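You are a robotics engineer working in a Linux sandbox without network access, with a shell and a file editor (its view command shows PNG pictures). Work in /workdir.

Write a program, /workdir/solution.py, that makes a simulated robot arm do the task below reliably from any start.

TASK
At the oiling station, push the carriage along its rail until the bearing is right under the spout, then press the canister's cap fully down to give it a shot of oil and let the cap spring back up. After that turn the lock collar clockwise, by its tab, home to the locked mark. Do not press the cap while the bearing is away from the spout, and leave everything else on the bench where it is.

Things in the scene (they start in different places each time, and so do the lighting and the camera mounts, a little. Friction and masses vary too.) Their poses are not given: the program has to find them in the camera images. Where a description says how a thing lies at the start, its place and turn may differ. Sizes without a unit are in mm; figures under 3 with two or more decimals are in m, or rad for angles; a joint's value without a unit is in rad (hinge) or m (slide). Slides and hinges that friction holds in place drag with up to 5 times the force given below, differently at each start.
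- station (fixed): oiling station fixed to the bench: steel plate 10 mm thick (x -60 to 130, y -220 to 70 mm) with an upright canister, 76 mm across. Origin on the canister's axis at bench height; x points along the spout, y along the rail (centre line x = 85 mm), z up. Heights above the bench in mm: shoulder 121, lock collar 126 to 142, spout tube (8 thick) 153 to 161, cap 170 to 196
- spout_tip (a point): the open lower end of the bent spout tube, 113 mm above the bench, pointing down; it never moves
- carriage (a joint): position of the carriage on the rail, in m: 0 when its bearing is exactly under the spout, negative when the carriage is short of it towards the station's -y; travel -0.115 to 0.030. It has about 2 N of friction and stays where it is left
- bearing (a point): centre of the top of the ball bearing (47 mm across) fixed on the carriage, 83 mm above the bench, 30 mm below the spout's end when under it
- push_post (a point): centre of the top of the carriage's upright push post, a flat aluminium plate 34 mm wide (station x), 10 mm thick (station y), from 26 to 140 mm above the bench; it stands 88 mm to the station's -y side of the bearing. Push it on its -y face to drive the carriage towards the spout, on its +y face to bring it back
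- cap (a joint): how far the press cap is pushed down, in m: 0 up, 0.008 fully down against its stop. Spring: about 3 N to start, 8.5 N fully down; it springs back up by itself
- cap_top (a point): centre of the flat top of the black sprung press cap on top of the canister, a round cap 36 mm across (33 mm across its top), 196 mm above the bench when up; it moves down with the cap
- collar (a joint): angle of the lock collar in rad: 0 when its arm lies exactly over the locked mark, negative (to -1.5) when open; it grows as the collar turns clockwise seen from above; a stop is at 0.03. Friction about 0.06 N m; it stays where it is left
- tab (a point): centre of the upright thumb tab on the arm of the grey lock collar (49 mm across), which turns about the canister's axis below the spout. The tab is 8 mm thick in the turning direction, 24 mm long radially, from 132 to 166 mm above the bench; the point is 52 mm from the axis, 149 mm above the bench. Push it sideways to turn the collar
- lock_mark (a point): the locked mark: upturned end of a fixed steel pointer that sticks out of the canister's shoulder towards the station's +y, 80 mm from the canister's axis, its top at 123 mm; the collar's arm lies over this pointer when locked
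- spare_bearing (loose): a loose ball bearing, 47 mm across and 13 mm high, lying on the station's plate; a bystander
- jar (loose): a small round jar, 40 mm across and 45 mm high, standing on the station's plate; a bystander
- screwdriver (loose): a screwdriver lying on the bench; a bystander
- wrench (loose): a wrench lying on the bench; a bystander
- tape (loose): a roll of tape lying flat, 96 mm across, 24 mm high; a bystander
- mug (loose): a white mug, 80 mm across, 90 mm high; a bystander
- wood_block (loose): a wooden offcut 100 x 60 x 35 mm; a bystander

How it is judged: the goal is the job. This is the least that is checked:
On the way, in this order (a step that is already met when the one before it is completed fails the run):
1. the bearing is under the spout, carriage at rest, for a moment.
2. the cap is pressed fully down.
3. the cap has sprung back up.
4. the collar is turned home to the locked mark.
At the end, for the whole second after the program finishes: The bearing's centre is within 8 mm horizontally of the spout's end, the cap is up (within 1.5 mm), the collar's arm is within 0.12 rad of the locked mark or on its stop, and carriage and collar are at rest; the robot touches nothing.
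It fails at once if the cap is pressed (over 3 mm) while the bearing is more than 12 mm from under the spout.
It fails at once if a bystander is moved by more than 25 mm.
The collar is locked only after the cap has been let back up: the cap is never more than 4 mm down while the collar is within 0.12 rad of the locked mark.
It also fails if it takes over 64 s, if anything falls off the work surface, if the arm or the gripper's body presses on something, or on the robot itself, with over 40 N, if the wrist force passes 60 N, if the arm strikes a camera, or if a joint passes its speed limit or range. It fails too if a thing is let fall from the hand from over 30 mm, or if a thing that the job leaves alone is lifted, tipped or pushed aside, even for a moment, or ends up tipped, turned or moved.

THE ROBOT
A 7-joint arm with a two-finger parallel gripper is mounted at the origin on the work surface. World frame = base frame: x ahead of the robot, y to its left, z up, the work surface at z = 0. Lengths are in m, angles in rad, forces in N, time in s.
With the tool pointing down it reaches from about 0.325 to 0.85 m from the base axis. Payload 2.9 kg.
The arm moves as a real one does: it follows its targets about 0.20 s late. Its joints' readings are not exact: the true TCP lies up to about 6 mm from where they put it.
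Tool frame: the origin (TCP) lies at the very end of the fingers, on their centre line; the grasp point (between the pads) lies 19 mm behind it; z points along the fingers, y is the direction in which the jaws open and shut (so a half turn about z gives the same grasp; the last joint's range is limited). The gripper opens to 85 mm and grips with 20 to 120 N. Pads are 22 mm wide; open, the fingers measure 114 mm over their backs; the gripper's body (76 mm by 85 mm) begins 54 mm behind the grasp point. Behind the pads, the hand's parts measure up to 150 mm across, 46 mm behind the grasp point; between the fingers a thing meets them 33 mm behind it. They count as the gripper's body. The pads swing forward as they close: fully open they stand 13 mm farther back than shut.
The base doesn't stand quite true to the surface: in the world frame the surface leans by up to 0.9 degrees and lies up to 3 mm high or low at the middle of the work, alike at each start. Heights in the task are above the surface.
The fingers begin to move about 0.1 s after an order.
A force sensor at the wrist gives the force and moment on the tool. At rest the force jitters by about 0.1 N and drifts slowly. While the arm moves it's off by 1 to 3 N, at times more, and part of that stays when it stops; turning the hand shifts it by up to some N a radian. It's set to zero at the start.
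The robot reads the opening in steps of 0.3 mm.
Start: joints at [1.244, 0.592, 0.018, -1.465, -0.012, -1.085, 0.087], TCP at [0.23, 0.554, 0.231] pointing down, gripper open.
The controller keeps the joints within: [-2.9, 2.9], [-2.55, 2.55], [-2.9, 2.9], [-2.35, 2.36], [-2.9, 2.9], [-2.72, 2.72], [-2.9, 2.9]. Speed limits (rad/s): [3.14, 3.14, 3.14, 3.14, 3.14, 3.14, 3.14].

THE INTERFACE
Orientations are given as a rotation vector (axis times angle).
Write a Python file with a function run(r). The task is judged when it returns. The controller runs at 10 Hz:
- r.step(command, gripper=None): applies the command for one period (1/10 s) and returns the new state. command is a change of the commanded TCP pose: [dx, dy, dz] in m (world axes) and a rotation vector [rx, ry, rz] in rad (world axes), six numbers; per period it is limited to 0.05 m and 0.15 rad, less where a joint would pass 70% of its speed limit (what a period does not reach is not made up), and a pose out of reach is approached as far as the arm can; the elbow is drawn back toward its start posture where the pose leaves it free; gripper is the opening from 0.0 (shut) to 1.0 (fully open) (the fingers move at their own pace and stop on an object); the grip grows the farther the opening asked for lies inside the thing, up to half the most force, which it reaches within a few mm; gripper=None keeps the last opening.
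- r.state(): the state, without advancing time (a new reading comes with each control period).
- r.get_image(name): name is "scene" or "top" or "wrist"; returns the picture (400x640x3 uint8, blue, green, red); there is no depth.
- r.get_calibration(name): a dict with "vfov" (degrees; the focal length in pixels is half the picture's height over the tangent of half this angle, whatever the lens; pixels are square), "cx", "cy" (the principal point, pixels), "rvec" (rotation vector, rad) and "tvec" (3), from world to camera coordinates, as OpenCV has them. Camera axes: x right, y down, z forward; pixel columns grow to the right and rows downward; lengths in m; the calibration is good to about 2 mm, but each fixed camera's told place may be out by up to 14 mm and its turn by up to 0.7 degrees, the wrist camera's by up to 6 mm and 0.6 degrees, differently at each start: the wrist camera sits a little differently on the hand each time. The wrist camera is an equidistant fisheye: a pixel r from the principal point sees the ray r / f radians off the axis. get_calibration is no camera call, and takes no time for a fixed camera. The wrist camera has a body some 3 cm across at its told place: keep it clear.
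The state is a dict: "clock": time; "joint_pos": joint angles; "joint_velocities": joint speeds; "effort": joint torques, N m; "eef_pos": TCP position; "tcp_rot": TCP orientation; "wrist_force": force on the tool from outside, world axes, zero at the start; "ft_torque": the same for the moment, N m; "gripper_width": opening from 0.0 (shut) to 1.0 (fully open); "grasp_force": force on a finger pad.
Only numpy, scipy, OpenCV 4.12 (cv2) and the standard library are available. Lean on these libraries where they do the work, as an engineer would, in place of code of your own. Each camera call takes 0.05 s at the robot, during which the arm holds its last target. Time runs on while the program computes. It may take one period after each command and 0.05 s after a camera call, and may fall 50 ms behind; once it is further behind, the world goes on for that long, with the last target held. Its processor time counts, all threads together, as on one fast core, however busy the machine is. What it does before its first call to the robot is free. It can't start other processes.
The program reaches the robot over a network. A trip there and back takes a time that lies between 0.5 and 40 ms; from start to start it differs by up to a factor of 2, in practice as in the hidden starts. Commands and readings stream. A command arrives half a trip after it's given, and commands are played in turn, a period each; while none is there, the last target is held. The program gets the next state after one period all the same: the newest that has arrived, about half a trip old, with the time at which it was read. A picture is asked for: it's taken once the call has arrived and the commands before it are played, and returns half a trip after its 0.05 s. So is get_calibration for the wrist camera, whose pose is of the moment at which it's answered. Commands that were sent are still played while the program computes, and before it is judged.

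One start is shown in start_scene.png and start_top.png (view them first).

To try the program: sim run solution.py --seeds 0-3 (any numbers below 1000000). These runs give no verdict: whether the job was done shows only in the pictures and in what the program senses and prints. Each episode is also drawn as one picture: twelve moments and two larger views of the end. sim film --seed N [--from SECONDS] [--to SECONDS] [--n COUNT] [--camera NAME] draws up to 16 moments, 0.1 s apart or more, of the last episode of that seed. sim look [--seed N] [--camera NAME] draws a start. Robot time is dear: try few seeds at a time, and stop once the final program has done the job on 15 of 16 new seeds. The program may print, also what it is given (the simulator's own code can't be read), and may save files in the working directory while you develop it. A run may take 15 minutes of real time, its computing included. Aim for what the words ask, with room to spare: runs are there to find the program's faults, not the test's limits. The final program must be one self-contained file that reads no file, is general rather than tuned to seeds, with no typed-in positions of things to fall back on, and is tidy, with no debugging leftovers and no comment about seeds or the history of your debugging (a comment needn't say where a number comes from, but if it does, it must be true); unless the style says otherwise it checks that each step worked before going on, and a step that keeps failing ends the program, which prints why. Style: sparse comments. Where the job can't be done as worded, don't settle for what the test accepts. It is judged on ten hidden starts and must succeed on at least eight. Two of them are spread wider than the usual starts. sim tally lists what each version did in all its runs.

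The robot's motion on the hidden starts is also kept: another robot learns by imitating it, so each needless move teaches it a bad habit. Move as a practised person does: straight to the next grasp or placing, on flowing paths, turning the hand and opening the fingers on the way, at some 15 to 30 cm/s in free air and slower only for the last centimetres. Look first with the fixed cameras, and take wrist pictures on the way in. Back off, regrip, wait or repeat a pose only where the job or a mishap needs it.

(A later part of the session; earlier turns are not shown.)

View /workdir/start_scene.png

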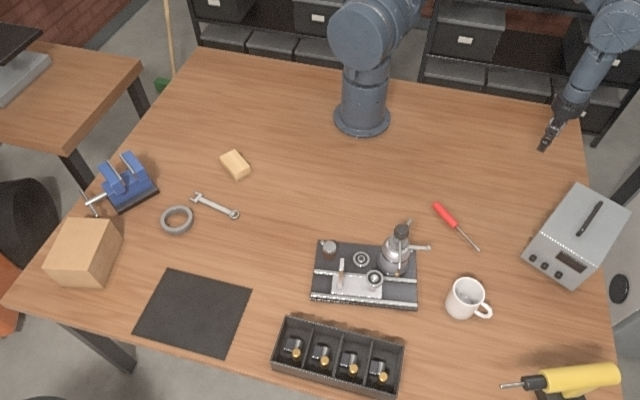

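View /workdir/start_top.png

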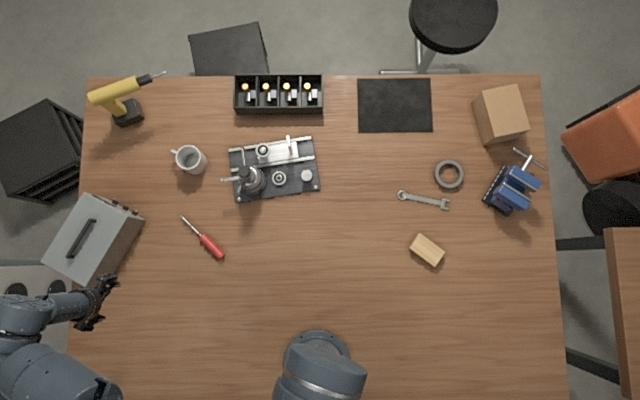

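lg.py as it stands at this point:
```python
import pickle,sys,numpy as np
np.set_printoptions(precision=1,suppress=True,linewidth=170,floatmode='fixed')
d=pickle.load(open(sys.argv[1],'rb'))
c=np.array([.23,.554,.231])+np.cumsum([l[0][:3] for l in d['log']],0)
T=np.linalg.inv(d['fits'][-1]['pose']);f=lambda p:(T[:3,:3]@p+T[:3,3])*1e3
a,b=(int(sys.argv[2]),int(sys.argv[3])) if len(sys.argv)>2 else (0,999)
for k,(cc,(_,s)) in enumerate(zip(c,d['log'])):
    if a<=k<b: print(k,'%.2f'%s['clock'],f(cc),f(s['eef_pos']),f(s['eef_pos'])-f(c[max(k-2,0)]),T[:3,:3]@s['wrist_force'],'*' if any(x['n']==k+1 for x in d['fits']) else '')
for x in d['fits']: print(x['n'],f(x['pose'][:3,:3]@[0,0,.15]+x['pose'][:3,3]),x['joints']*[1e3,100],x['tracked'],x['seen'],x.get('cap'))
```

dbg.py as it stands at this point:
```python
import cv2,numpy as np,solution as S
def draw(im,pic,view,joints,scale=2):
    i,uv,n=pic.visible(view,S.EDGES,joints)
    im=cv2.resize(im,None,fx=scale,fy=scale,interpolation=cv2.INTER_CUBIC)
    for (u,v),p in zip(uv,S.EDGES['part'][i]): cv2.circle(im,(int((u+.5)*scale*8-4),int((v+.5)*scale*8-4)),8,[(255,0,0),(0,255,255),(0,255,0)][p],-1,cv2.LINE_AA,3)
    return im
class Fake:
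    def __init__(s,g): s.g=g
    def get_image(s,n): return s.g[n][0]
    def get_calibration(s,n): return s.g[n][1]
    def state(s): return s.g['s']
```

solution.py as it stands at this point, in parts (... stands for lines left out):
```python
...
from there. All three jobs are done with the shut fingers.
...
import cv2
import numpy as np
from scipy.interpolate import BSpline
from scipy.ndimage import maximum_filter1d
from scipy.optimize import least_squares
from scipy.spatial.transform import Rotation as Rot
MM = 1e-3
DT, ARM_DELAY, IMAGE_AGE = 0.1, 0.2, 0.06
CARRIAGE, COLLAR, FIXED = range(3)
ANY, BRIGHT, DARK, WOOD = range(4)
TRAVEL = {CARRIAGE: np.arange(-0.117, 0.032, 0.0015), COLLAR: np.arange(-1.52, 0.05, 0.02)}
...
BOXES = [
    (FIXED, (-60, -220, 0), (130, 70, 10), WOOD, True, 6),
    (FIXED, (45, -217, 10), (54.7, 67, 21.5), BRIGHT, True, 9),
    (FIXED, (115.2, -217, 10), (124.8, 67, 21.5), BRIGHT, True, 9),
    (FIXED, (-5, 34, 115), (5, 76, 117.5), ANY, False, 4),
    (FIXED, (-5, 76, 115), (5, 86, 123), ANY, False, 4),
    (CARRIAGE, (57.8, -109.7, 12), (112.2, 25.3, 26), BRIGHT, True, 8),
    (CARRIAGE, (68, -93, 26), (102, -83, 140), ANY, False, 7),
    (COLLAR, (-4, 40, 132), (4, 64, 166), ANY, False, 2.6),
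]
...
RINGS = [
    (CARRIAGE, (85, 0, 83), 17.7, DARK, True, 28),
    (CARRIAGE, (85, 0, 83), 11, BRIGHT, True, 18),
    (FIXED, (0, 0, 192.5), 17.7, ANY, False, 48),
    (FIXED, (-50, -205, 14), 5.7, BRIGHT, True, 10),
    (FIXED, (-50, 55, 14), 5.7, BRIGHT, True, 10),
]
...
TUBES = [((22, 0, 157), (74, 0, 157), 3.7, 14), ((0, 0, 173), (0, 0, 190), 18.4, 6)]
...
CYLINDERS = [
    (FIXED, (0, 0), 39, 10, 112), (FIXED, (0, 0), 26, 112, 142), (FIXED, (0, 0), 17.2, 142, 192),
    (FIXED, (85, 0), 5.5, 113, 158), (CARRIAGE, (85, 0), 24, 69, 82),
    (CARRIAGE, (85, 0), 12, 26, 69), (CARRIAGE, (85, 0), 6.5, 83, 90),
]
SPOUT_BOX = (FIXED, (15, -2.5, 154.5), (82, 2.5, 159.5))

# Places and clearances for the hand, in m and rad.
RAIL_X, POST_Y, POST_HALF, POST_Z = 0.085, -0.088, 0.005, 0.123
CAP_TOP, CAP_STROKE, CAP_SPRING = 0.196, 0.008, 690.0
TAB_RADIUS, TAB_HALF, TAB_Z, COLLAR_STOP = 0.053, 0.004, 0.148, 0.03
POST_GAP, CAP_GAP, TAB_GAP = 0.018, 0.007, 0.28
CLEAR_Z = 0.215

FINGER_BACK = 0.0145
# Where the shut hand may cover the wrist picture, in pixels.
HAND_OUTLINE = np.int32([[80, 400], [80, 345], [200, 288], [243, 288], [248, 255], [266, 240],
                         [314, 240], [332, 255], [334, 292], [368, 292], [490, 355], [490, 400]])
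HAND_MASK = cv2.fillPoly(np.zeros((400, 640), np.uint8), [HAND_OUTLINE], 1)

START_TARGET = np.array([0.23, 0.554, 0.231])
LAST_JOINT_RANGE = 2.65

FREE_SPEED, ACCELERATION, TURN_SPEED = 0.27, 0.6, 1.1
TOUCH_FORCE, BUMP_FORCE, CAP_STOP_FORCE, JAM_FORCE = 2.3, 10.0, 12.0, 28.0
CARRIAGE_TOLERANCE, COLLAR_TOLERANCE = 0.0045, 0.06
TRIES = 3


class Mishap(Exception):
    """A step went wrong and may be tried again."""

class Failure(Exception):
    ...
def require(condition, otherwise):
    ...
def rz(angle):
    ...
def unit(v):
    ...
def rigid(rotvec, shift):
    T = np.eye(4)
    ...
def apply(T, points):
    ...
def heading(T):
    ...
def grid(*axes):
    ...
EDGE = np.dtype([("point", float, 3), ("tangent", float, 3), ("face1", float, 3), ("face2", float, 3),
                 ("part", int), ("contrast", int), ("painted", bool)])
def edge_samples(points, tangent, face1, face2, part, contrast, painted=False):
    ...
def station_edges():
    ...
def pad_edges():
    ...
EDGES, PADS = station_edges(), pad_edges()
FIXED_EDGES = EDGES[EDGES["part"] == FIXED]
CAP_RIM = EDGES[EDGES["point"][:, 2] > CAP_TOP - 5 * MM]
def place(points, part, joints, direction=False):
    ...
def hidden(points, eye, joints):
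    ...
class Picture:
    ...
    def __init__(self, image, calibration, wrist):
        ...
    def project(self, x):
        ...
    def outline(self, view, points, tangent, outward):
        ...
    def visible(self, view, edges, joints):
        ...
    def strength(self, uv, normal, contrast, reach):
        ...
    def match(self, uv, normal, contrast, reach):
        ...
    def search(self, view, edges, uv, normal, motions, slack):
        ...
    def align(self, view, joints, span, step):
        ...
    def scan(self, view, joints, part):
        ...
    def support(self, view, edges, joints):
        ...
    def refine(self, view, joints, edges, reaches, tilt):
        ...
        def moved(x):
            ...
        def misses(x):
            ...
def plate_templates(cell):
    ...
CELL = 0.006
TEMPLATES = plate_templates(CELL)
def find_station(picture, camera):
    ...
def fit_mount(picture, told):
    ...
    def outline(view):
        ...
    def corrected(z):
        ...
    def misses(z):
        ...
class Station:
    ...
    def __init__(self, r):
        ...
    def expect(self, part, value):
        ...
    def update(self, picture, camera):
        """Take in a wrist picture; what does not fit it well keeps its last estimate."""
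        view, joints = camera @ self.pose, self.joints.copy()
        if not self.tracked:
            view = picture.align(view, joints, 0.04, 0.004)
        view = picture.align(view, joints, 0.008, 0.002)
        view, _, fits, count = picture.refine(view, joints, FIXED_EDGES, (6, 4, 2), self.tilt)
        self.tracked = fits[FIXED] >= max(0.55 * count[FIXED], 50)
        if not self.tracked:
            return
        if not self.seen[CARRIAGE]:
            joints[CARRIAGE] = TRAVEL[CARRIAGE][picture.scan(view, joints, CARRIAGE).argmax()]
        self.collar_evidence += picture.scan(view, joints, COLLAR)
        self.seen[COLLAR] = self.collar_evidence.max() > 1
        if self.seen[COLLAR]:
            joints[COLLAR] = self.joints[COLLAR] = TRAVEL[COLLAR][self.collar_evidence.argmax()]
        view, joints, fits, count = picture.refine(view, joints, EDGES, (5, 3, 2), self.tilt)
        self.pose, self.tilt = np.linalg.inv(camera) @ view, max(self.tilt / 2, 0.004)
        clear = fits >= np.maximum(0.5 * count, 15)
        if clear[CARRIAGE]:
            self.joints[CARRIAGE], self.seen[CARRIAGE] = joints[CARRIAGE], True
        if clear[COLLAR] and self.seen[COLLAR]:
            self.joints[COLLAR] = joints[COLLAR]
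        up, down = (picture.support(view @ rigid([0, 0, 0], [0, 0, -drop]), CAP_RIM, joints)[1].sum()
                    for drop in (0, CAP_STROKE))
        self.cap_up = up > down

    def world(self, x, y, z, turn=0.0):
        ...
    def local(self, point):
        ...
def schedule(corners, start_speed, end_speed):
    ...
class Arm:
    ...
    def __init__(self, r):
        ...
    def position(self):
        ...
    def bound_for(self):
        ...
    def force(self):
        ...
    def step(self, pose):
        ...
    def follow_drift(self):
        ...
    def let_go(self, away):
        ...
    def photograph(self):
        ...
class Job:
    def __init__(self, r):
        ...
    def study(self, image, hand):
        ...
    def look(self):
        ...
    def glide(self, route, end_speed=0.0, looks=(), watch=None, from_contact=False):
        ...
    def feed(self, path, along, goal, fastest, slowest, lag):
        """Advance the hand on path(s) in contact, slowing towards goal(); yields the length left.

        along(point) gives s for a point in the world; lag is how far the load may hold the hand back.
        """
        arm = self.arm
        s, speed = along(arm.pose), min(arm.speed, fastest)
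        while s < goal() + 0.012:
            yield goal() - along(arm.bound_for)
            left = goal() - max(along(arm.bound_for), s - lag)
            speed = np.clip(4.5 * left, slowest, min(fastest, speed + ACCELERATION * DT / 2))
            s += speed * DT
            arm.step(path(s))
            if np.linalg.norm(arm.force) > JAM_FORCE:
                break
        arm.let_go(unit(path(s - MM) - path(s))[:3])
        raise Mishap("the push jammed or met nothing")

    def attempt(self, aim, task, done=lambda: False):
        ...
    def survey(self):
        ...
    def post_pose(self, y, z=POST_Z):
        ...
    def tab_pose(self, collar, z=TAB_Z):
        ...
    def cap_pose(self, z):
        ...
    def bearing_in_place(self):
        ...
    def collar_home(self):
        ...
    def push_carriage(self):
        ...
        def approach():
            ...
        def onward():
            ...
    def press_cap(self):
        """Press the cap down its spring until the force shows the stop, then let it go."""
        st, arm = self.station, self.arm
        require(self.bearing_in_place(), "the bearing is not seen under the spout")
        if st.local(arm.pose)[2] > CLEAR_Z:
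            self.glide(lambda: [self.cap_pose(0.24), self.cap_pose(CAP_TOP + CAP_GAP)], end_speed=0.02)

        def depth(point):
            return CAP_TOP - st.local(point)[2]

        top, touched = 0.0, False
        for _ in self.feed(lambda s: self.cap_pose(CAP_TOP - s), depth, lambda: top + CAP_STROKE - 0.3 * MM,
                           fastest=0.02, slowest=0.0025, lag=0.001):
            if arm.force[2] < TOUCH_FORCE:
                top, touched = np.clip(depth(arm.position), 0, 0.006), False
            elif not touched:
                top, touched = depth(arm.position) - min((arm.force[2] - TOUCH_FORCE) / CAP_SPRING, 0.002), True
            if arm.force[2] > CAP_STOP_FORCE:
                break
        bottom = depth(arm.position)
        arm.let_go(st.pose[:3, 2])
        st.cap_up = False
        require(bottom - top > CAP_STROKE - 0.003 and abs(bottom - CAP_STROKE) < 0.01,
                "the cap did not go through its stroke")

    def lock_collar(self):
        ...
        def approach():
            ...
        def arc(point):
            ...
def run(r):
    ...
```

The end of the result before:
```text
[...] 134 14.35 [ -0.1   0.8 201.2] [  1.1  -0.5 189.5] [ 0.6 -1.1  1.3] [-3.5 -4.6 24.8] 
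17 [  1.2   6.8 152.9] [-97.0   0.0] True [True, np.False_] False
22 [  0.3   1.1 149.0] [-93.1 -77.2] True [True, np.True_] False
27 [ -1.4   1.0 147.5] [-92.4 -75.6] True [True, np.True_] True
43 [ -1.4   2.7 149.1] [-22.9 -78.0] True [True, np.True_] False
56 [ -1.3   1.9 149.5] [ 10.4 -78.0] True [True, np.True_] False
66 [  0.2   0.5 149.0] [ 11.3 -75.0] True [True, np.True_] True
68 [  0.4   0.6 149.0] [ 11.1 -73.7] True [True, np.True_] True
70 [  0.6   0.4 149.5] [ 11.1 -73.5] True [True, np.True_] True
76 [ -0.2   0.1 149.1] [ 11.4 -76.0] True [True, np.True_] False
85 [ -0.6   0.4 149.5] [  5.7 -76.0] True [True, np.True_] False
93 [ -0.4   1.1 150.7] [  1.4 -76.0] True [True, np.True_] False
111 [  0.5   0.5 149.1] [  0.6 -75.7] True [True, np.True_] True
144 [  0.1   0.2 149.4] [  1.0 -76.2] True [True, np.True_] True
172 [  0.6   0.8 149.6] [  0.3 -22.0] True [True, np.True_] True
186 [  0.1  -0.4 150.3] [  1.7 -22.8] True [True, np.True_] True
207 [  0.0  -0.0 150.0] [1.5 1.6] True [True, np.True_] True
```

```bash
cd /workdir; md5sum solution.py; sim run solution.py --seeds 100-107
```

```text
f3ad9fc1e36fc88fe2d1e69163c86315  solution.py
seed 100: ran (16.6 s)
  peaks (forces smoothed over 0.04 s; joint_speed as a share of its limit): {'wrist_N': 48.38, 'joint_speed': 0.44}
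  printed:
    While trying to press the cap: the push jammed or met nothing
    Done: bearing +0.8 mm from the spout, collar at +0.018 rad
seed 101: ran (13.05 s)
  peaks (forces smoothed over 0.04 s; joint_speed as a share of its limit): {'wrist_N': 36.79, 'joint_speed': 0.38}
  printed:
    Done: bearing +0.1 mm from the spout, collar at +0.021 rad
seed 102: ran (12.86 s)
  peaks (forces smoothed over 0.04 s; joint_speed as a share of its limit): {'wrist_N': 26.16, 'joint_speed': 0.39}
  printed:
    Done: bearing +1.5 mm from the spout, collar at +0.020 rad
seed 103: ran (13.55 s)
  peaks (forces smoothed over 0.04 s; joint_speed as a share of its limit): {'wrist_N': 18.05, 'joint_speed': 0.4}
  printed:
    Done: bearing +0.6 mm from the spout, collar at +0.012 rad
seed 104: ran (12.65 s)
  peaks (forces smoothed over 0.04 s; joint_speed as a share of its limit): {'wrist_N': 40.85, 'joint_speed': 0.37}
  printed:
    Done: bearing +0.9 mm from the spout, collar at +0.022 rad
seed 105: ran (13.54 s)
  peaks (forces smoothed over 0.04 s; joint_speed as a share of its limit): {'wrist_N': 21.17, 'joint_speed': 0.4}
  printed:
    Done: bearing +0.6 mm from the spout, collar at +0.014 rad
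seed 106: ran (13.76 s)
  peaks (forces smoothed over 0.04 s; joint_speed as a share of its limit): {'wrist_N': 21.47, 'joint_speed': 0.4}
  printed:
    Done: bearing -1.2 mm from the spout, collar at +0.011 rad
seed 107: ran (14.33 s)
  peaks (forces smoothed over 0.04 s; joint_speed as a share of its limit): {'wrist_N': 19.35, 'joint_speed': 0.41}
  printed:
    Done: bearing +1.4 mm from the spout, collar at +0.016 rad
seed 100 drawn, picture: /workdir/pics/film_35_100.png
seed 101 drawn, picture: /workdir/pics/film_35_101.png
seed 102 drawn, picture: /workdir/pics/film_35_102.png
seed 103 drawn, picture: /workdir/pics/film_35_103.png
seed 104 drawn, picture: /workdir/pics/film_35_104.png
seed 105 drawn, picture: /workdir/pics/film_35_105.png
seed 106 drawn, picture: /workdir/pics/film_35_106.png
seed 107 drawn, picture: /workdir/pics/film_35_107.png
8 run
```

```bash
cd /workdir; cat solution.py rec_tail.py > dev.py; sim run dev.py --seeds 100,104 | tee o.txt; for f in $(grep -o '/workdir/d/r_.*' o.txt); do python3 - $f <<'E'
import pickle,sys,numpy as np
d=pickle.load(open(sys.argv[1],'rb'));print(d['fits'][-1]['pose'][:3,3]);k=np.argmax([np.linalg.norm(s['wrist_force']) for _,s in d['log']]);print(d['log'][k][1]['joint_pos'].round(2))
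import os;sys.stdout.flush();os.system('python3 lg.py %s %d %d'%(sys.argv[1],k-16,k+4))
E
done
```

```text
seed 100: ran (16.6 s)
  peaks (forces smoothed over 0.04 s; joint_speed as a share of its limit): {'wrist_N': 48.38, 'joint_speed': 0.44}
  printed:
    While trying to press the cap: the push jammed or met nothing
    Done: bearing +0.8 mm from the spout, collar at +0.018 rad
    rec /workdir/d/r_8718.pkl
seed 104: ran (12.65 s)
  peaks (forces smoothed over 0.04 s; joint_speed as a share of its limit): {'wrist_N': 40.85, 'joint_speed': 0.37}
  printed:
    Done: bearing +0.9 mm from the spout, collar at +0.022 rad
    rec /workdir/d/r_8126.pkl
seed 100 drawn, picture: /workdir/pics/film_37_100.png
seed 104 drawn, picture: /workdir/pics/film_37_104.png
2 run
[ 0.46742342  0.18222591 -0.00347526]
[ 0.7   0.61 -0.34 -1.68  0.24 -0.9   1.8 ]
49 5.35 [ 36.2 -53.2 214.2] [ 53.6 -84.1 199.8] [-2.0 -3.2 -4.2] [-1.6  0.5  0.6] 
50 5.52 [ 25.3 -37.5 217.8] [ 39.5 -63.1 208.2] [-7.7  5.9 -1.0] [-1.5  2.3 -0.1] *
51 5.62 [ 15.7 -23.0 219.9] [ 32.6 -54.2 211.3] [-3.6 -1.1 -2.9] [-0.8 -0.2  0.1] 
52 5.72 [  7.9 -11.2 219.2] [ 24.1 -40.6 215.7] [-1.2 -3.1 -2.2] [-0.6  0.5  0.3] 
53 5.82 [  2.6  -2.9 215.7] [ 15.9 -26.4 219.5] [ 0.2 -3.4 -0.4] [-1.0  1.1  0.7] 
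54 5.92 [ -0.5   2.0 208.5] [  9.0 -14.5 220.6] [ 1.0 -3.3  1.4] [-0.2  2.1  0.5] 
55 6.02 [ -0.9   2.7 202.9] [  2.1  -6.3 217.3] [-0.5 -3.4  1.7] [-0.7  1.2  0.7] 
56 6.12 [ -0.8   2.8 200.9] [ -0.5  -2.6 213.6] [ 0.1 -4.6  5.1] [-1.7  0.9  0.1] 
57 6.22 [ -0.8   2.8 198.9] [  1.8  -0.7 210.5] [ 2.7 -3.4  7.6] [-0.2  0.5  0.7] 
58 6.32 [ -0.8   2.8 196.9] [ -1.5   3.9 205.1] [-0.6  1.1  4.1] [-1.3  1.5  0.6] 
59 6.42 [ -0.8   2.8 194.9] [ -3.2   6.1 201.0] [-2.3  3.3  2.0] [-1.1  1.5 -0.3] 
60 6.52 [ -0.8   2.8 192.9] [ -2.1   4.7 198.2] [-1.3  1.9  1.2] [-1.1  0.7  0.4] 
61 6.62 [ -0.8   2.8 190.9] [ -1.9   4.4 195.3] [-1.1  1.7  0.4] [-3.2  3.2  4.7] 
62 6.72 [ -0.8   2.8 190.2] [ -1.9   4.4 192.4] [-1.1  1.6 -0.6] [-4.3  5.6  6.5] 
63 6.82 [ -0.8   2.8 189.9] [ -1.9   4.3 189.9] [-1.1  1.6 -1.1] [-4.8  6.8  8.0] 
64 6.92 [ -0.8   2.8 189.7] [ -1.7   4.4 189.3] [-0.9  1.6 -0.8] [-11.0   7.9  34.5] 
65 7.02 [ -0.8   2.8 194.7] [ -1.6   4.4 189.2] [-0.8  1.6 -0.8] [-13.9   8.3  46.6] 
66 7.12 [ -0.8   2.8 197.7] [ -1.7   4.4 189.4] [-1.0  1.6 -0.3] [-9.9  7.7 26.8] 
67 7.22 [ -1.0   3.1 206.6] [ -1.7   4.2 190.1] [-0.9  1.4 -4.6] [-6.0  5.9  7.3] 
68 7.32 [ -1.8   4.1 221.5] [  0.4   3.6 193.8] [ 1.2  0.8 -3.9] [-4.1  2.1  4.9] 
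15 [  2.1  -0.2 146.9] [-48.8   0.0] True [True, np.False_] True
20 [  0.8   0.8 149.5] [-47.4   0.0] True [True, np.False_] True
25 [ -1.2   1.1 149.0] [-47.2   0.0] True [True, np.False_] True
35 [ -1.9   1.6 149.1] [-38.4   0.0] True [True, np.False_] False
51 [ -0.6   2.7 150.0] [1.0 0.0] True [True, np.False_] False
83 [  0.1   1.0 147.7] [  0.5 -93.3] True [True, np.True_] True
119 [ -0.2   0.4 147.4] [  0.7 -97.5] True [True, np.True_] True
147 [ -0.0   0.0 150.0] [0.8 1.8] True [True, np.True_] True
[ 0.49761768  0.06519413 -0.00539379]
[ 0.38  0.56 -0.22 -1.74  0.14 -0.86  1.  ]
56 6.12 [ 14.5 -23.9 219.3] [ 39.6 -64.6 210.6] [-0.3 -4.7 -2.7] [-0.0 -1.2  0.0] 
57 6.22 [  5.8 -11.5 217.5] [ 27.3 -46.1 215.8] [ 1.0 -5.6 -1.9] [-1.3 -0.4  0.1] 
58 6.33 [  0.4  -4.0 212.8] [ 16.6 -29.4 217.9] [ 2.1 -5.5 -1.4] [-0.4 -0.5  0.0] 
59 6.42 [ -1.9  -0.7 205.8] [  8.4 -16.4 217.7] [ 2.6 -4.9  0.2] [-0.7 -0.7  0.1] 
60 6.53 [ -2.2  -0.3 201.3] [  3.3  -8.6 217.6] [ 2.9 -4.6  4.8] [-1.0  0.3  0.7] 
61 6.62 [ -2.1  -0.3 199.3] [  2.6  -5.7 214.7] [ 4.4 -5.0  8.9] [-0.2 -0.4  0.9] 
62 6.72 [ -2.1  -0.3 197.3] [  1.1  -4.7 208.4] [ 3.3 -4.3  7.1] [-0.2 -0.2 -0.2] 
63 6.83 [ -2.1  -0.3 195.3] [ -1.4  -1.8 202.4] [ 0.7 -1.4  3.1] [-0.4 -0.4 -0.2] 
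64 6.92 [ -2.1  -0.3 193.3] [ -3.0   0.6 198.5] [-0.9  0.9  1.2] [-0.2 -0.5 -0.0] 
65 7.03 [ -2.1  -0.3 191.3] [ -3.8   2.0 196.3] [-1.6  2.3  1.0] [ 1.2 -3.7  4.1] 
66 7.12 [ -2.1  -0.3 190.6] [ -3.7   2.0 194.2] [-1.6  2.3  0.9] [-0.9 -2.1  5.3] 
67 7.22 [ -2.1  -0.3 190.2] [ -3.7   2.0 192.3] [-1.6  2.3  1.0] [-2.0 -0.9  6.8] 
68 7.33 [ -2.1  -0.3 190.0] [ -3.7   1.9 191.3] [-1.6  2.3  0.7] [-2.8 -0.3  7.3] 
69 7.42 [ -2.1  -0.3 189.7] [ -3.7   1.9 190.2] [-1.6  2.3  0.0] [-2.7 -0.0  9.4] 
70 7.53 [ -2.1  -0.3 189.5] [ -3.6   1.9 190.1] [-1.5  2.3  0.1] [-5.8  0.1 22.6] 
71 7.62 [ -2.1  -0.3 195.1] [ -3.6   1.9 189.9] [-1.5  2.3  0.2] [-8.8  0.3 34.0] 
72 7.72 [ -2.7  -0.2 201.8] [ -3.4   1.9 189.9] [-1.3  2.3  0.4] [-11.9   0.3  40.8] 
73 7.83 [ -6.8   0.2 210.9] [ -3.6   2.0 190.3] [-1.4  2.3 -4.7] [-6.6 -0.8  7.0] 
74 7.92 [-15.0   0.9 216.1] [ -3.9   1.8 195.6] [-1.2  2.0 -6.2] [0.5 2.0 4.1] 
75 8.03 [-28.7   2.2 216.9] [ -6.3  -0.7 203.1] [ 0.5 -0.9 -7.8] [-0.1 -1.9 -0.6] 
19 [  0.3   4.3 150.7] [-78.9 -88.3] True [True, np.True_] True
24 [ -0.4   1.6 149.9] [-79.5 -86.5] True [True, np.True_] True
29 [ -1.8   1.2 148.4] [-78.9 -84.9] True [True, np.True_] True
42 [ -2.2   0.1 149.9] [-29.3 -86.0] True [True, np.True_] False
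55 [ -1.9  -0.4 148.3] [  0.6 -86.0] True [True, np.True_] False
82 [ -0.1   0.3 151.3] [  0.8 -87.4] True [True, np.True_] True
108 [  0.0   0.0 150.0] [0.9 2.2] True [True, np.True_] True
```

```bash
cd /workdir; python3 rp.py 8718:0,1,2,4,5,6
```

View /workdir/z.png

```text
8718 0 [ 3.2 -1.3 -2.1] [-232.3  -10.1    6.7] [-48.8   0.0] TTFT [50 36 78] [ 81  50 174] [ 0.4 -0.2] 0.106
8718 1 [ 1.9 -0.3  0.4] [-233.8  -10.5    8.2] [-47.4   0.0] TTFT [63 60 77] [ 99  50 312] [ 0.6 -1.9] 0.085
8718 2 [0.0 0.0 0.0] [-227.5   -7.8    5.1] [-47.2   0.0] TTFT [54 40 89] [106  50 326] [ 0.8 -2.8] 0.079
8718 3 [-0.7  0.5  0.1] [-228.7   -7.0    6.2] [-38.4   0.0] TTFF [97 25 85] [ 80  44 141] [ 0.8 -2.8] 0.089
8718 4 [0.5 1.6 1.0] [-244.9   -6.2    6.7] [1.0 0.0] TTFF [83  0 82] [ 96   0 233] [ 0.8 -2.8] 0.085
8718 5 [ 1.2 -0.1 -1.3] [-223.5   -3.6    9.2] [  0.5 -93.3] TTTT [77 66 90] [ 94  50 362] [ 3.3 -3.7] 0.099
8718 6 [ 1.0 -0.7 -1.6] [-226.9   -3.1    9.6] [  0.7 -97.5] TTTT [71 92 89] [ 70  25 242] [ 4.7 -4.2] 0.073
8718 7 [ 1.2 -1.1  1.0] [-225.0   -2.9    8.6] [0.8 1.8] TTTT [68 59 84] [ 87  37 166] [1.3 0.2] 0.072
```

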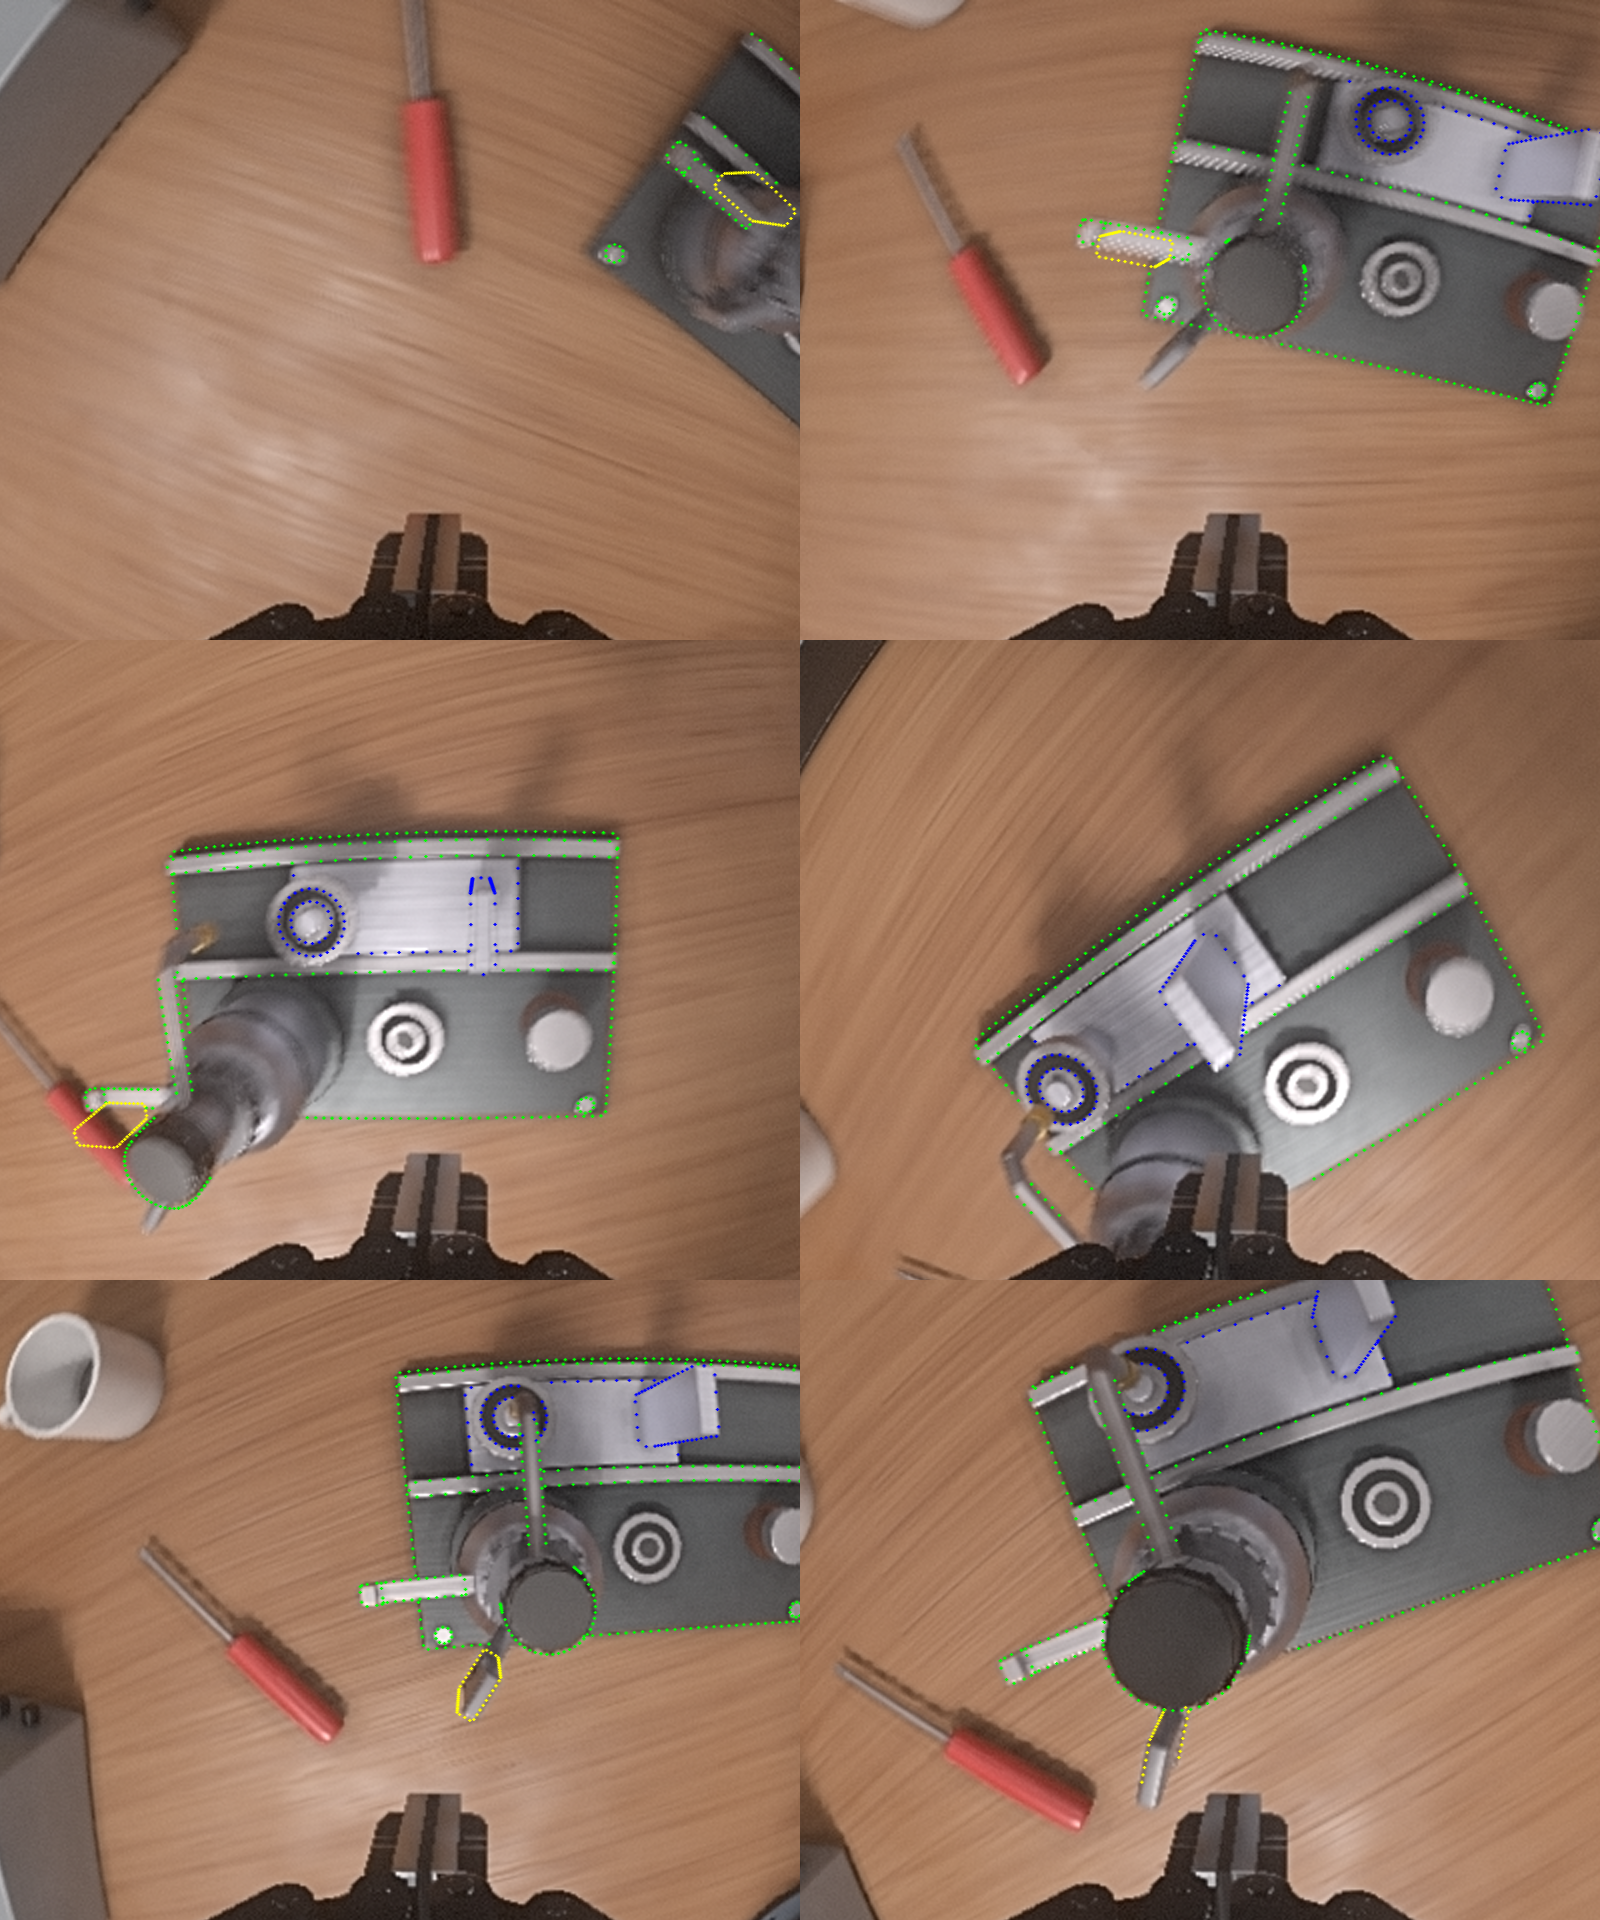

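```bash
cd /workdir; python3 - <<'E'
s=open('solution.py').read()
def rep(a,b):
    global s
    assert s.count(a)==1,(s.count(a),a)
    s=s.replace(a,b)
rep('''        self.seen[COLLAR] = self.collar_evidence.max() > 1
        if self.seen[COLLAR]:
            joints[COLLAR] = self.joints[COLLAR] = TRAVEL[COLLAR][self.collar_evidence.argmax()]
''','''        likeliest = TRAVEL[COLLAR][self.collar_evidence.argmax()]
        rival = self.collar_evidence[np.abs(TRAVEL[COLLAR] - likeliest) > 0.2].max()
        self.seen[COLLAR] = self.collar_evidence.max() > rival + 1.2
        if self.seen[COLLAR]:
            joints[COLLAR] = self.joints[COLLAR] = likeliest
''')
rep('''            left = goal() - max(along(arm.bound_for), s - lag)
''','''            if np.linalg.norm(arm.force) > JAM_FORCE:
                break
            left = goal() - max(along(arm.bound_for), s - lag)
''')
rep('''            arm.step(path(s))
            if np.linalg.norm(arm.force) > JAM_FORCE:
                break
''','''            arm.step(path(s))
''')
rep('''        top, touched = 0.0, False
        for _ in self.feed(lambda s: self.cap_pose(CAP_TOP - s), depth, lambda: top + CAP_STROKE - 0.3 * MM,
                           fastest=0.02, slowest=0.0025, lag=0.001):
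''','''        # The arm is stiff: the last of the stroke is crept, and the top is taken to be high until it is felt.
        top, touched = 0.0, False
        for _ in self.feed(lambda s: self.cap_pose(CAP_TOP - s), depth, lambda: top + CAP_STROKE - CAP_CREEP,
                           fastest=0.02, slowest=0.003, lag=0.0):
''')
rep("np.clip(depth(arm.position), 0, 0.006)","np.clip(depth(arm.position), -0.003, 0.006)")
rep("CAP_TOP, CAP_STROKE, CAP_SPRING = 0.196, 0.008, 690.0","CAP_TOP, CAP_STROKE, CAP_CREEP = 0.196, 0.008, 0.0015")
rep("CARRIAGE_TOLERANCE, COLLAR_TOLERANCE =","CAP_SPRING = (8.5 - 3.0) / CAP_STROKE\nCARRIAGE_TOLERANCE, COLLAR_TOLERANCE =")
open('solution.py','w').write(s)
E
python3 rp.py $(ls d/r_*.pkl | sed 's/.*r_//;s/.pkl//' | grep -v -e 5399 -e 3020) | awk '{print}' | cut -c1-7,40-140 | grep -E '^[0-9]+ [0126]'
cat > thr.py <<'E'
from dbg import *
import pickle,glob
R=[];W=[]
for f in sorted(glob.glob('d/r_*.pkl')):
    if f[4:8] in ('3020','5234','5964'): continue
    d=pickle.load(open(f,'rb'))
    for x in d['fits'][:6]:
        pic=S.Picture(d['imgs'][x['k']][1],d['cal']['wrist'],True);v=x['camera']@x['pose']
        for o in (0,-.03,-.015,.015,.03):
            _,j,a,b=pic.refine(v,x['joints']+[o,0],S.EDGES,(5,3,2),.004)
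            (R if o==0 else W).append(a[0]/b[0])
print(np.percentile(R,[0,5,25,50]),np.percentile(W,[50,90,99,100]))
E
python3 thr.py
```

```text
0514 0 3.4] [-96.1   0.0] TTFT [78 62 79] [ 97  50 274] [1.5 0.8] 0.095
0514 1 ] [ -97.1 -110.8] TTTT [87 67 94] [117  46 307] [ 4.4 -0.5] 0.061
0514 2 ] [ -97.2 -109.6] TTTT [90 70 87] [105  34 283] [ 6.4 -0.7] 0.073
0514 6 0.7 0.7] TTTT [71 62 91] [ 80  50 177] [2.5 1.1] 0.066
0832 0 2.7] [ -44.8 -150.0] TTTT [87 46 79] [ 80  50 179] [1.9 0.6] 0.096
0832 1   10.8] [-45.8 -95.9] TTTT [82 72 93] [ 99  50 329] [ 3.7 -1.0] 0.071
0832 2    9.8] [-45.5 -94.0] TTTT [91 61 89] [107  21 318] [ 5.0 -1.3] 0.073
0832 6   14.4] [0.2 2.4] TTTT [75 69 84] [ 83  39 168] [2.0 0.6] 0.068
4442 0 ] [-84.1   0.0] TTFT [80 70 84] [ 96  50 274] [1.2 1.0] 0.082
4442 1 -83.6 -76.3] TTTT [89 66 88] [117  50 314] [ 2.8 -0.2] 0.06
4442 2 -83.4 -78.0] TTTT [67 80 90] [106  15 234] [ 3.5 -0.7] 0.052
4442 6 ] [3.1 2.4] TTTT [89 51 79] [ 83  45 169] [2.4 0.1] 0.05
4469 0   12.7] [ -72.3 -126.5] TTTT [85 74 84] [ 90  50 136] [ 1.0 -0.7] 0.093
4469 1   13.4] [ -71.1 -126.0] TTTT [85 44 89] [105  50 307] [ 2.2 -0.5] 0.054
4469 2   12.1] [ -71.4 -124.9] TTTT [85 65 92] [106  41 330] [ 5.1 -1.3] 0.075
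4469 6    9.2] [-0.4  1.4] TTTT [80 69 87] [ 88  42 171] [2.1 0.1] 0.052
5185 0 1.6] [-61.0 -71.7] TTTT [94 54 88] [ 87  50 225] [ 1.4 -0.2] 0.082
5185 1 8.5] [-60.8 -70.0] TTTF [90  0 86] [100   0 200] [ 1.4 -0.2] 0.062
5185 2 ] [-60.4 -70.0] TTTT [80  0 88] [105   0 204] [ 1.4 -0.2] 0.067
5185 6 5.2] [-2.1  0.9] TTTT [77 70 90] [ 81  41 170] [2.1 0.6] 0.056
5234 0 ] [-66.9 -81.8] TTTT [89 66 86] [ 95  50 277] [2.2 0.4] 0.079
5234 1 ] [-67.7 -85.8] TTTT [88 68 86] [100  50 324] [ 4.7 -0.4] 0.081
5234 2 ] [-66.5 -84.0] TTTT [82 68 86] [106  16 232] [ 5.0 -1.0] 0.048
5234 6 ] [-4.2  1.1] TTTT [86 94 92] [ 88  35 168] [3.2 0.6] 0.062
5671 0 ] [ -68.1 -107.7] TTTT [87 68 89] [ 80  50 280] [2.3 0.4] 0.08
5671 1 ] [ -67.2 -108.0] TTTT [84 75 89] [119  33 320] [ 3.3 -0.3] 0.057
5671 2  -66.3 -111.0] TTTT [91 90 86] [105  22 236] [4.9 0.1] 0.052
5671 6 ] [1.7 4.0] TTTT [76 40 79] [ 85  47 176] [ 1.1 -0.7] 0.088
5964 0   15.8] [ -94.4 -102.8] TTTT [84 70 77] [ 96  50 252] [ 2.0 -0.1] 0.081
5964 1   15.6] [ -94.9 -104.2] TTTT [80 78 89] [100  50 328] [5.2 0.7] 0.061
5964 2   14.0] [ -94.2 -106.3] TTTT [89 62 90] [106  32 281] [7.6 1.1] 0.062
5964 6 5.6] [-5.4  0.4] TTTT [85 73 89] [ 83  41 171] [2.4 1.0] 0.059
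8126 0 6.9] [-78.9 -88.3] TTTT [88 84 86] [ 86  50 150] [2.4 0.4] 0.086
8126 1 5.4] [-79.5 -86.5] TTTT [88 57 86] [ 98  50 298] [ 4.1 -0.2] 0.063
8126 2    4.9] [-78.9 -84.9] TTTT [80 78 87] [106  19 328] [ 5.0 -0.5] 0.06
8126 6    7.7] [0.9 2.2] TTTT [79 73 81] [ 84  41 169] [ 1.4 -0.3] 0.056
8718 0    6.7] [-48.8   0.0] TTFT [50 36 78] [ 81  50 174] [ 0.4 -0.2] 0.08
8718 1    8.0] [-47.4 -95.5] TTTT [62 62 74] [ 99  50 331] [ 0.6 -1.9] 0.063
8718 2    5.0] [-47.2 -96.0] TTTT [54 45 89] [106  22 330] [ 0.8 -2.8] 0.055
8718 6    9.6] [  0.7 -97.5] TTTT [71 92 90] [ 70  25 242] [ 4.7 -4.2] 0.059
9766 0 -53.4   0.0] TTFT [77 28 88] [ 85  50 174] [1.6 0.6] 0.068
9766 1  -52.5 -110.9] TTTT [ 84 100  87] [100  50 330] [ 5.2 -0.6] 0.058
9766 2 ] [ -52.0 -109.4] TTTT [77 83 82] [105  30 285] [ 7.8 -0.7] 0.064
9766 6 ] [1.7 3.0] TTFT [83 69 90] [ 85  43 170] [ 0.7 -0.1] 0.053
[0.4875     0.64318903 0.79845361 0.85480094] [0.20550528 0.34382878 0.56549784 0.75510204]
```

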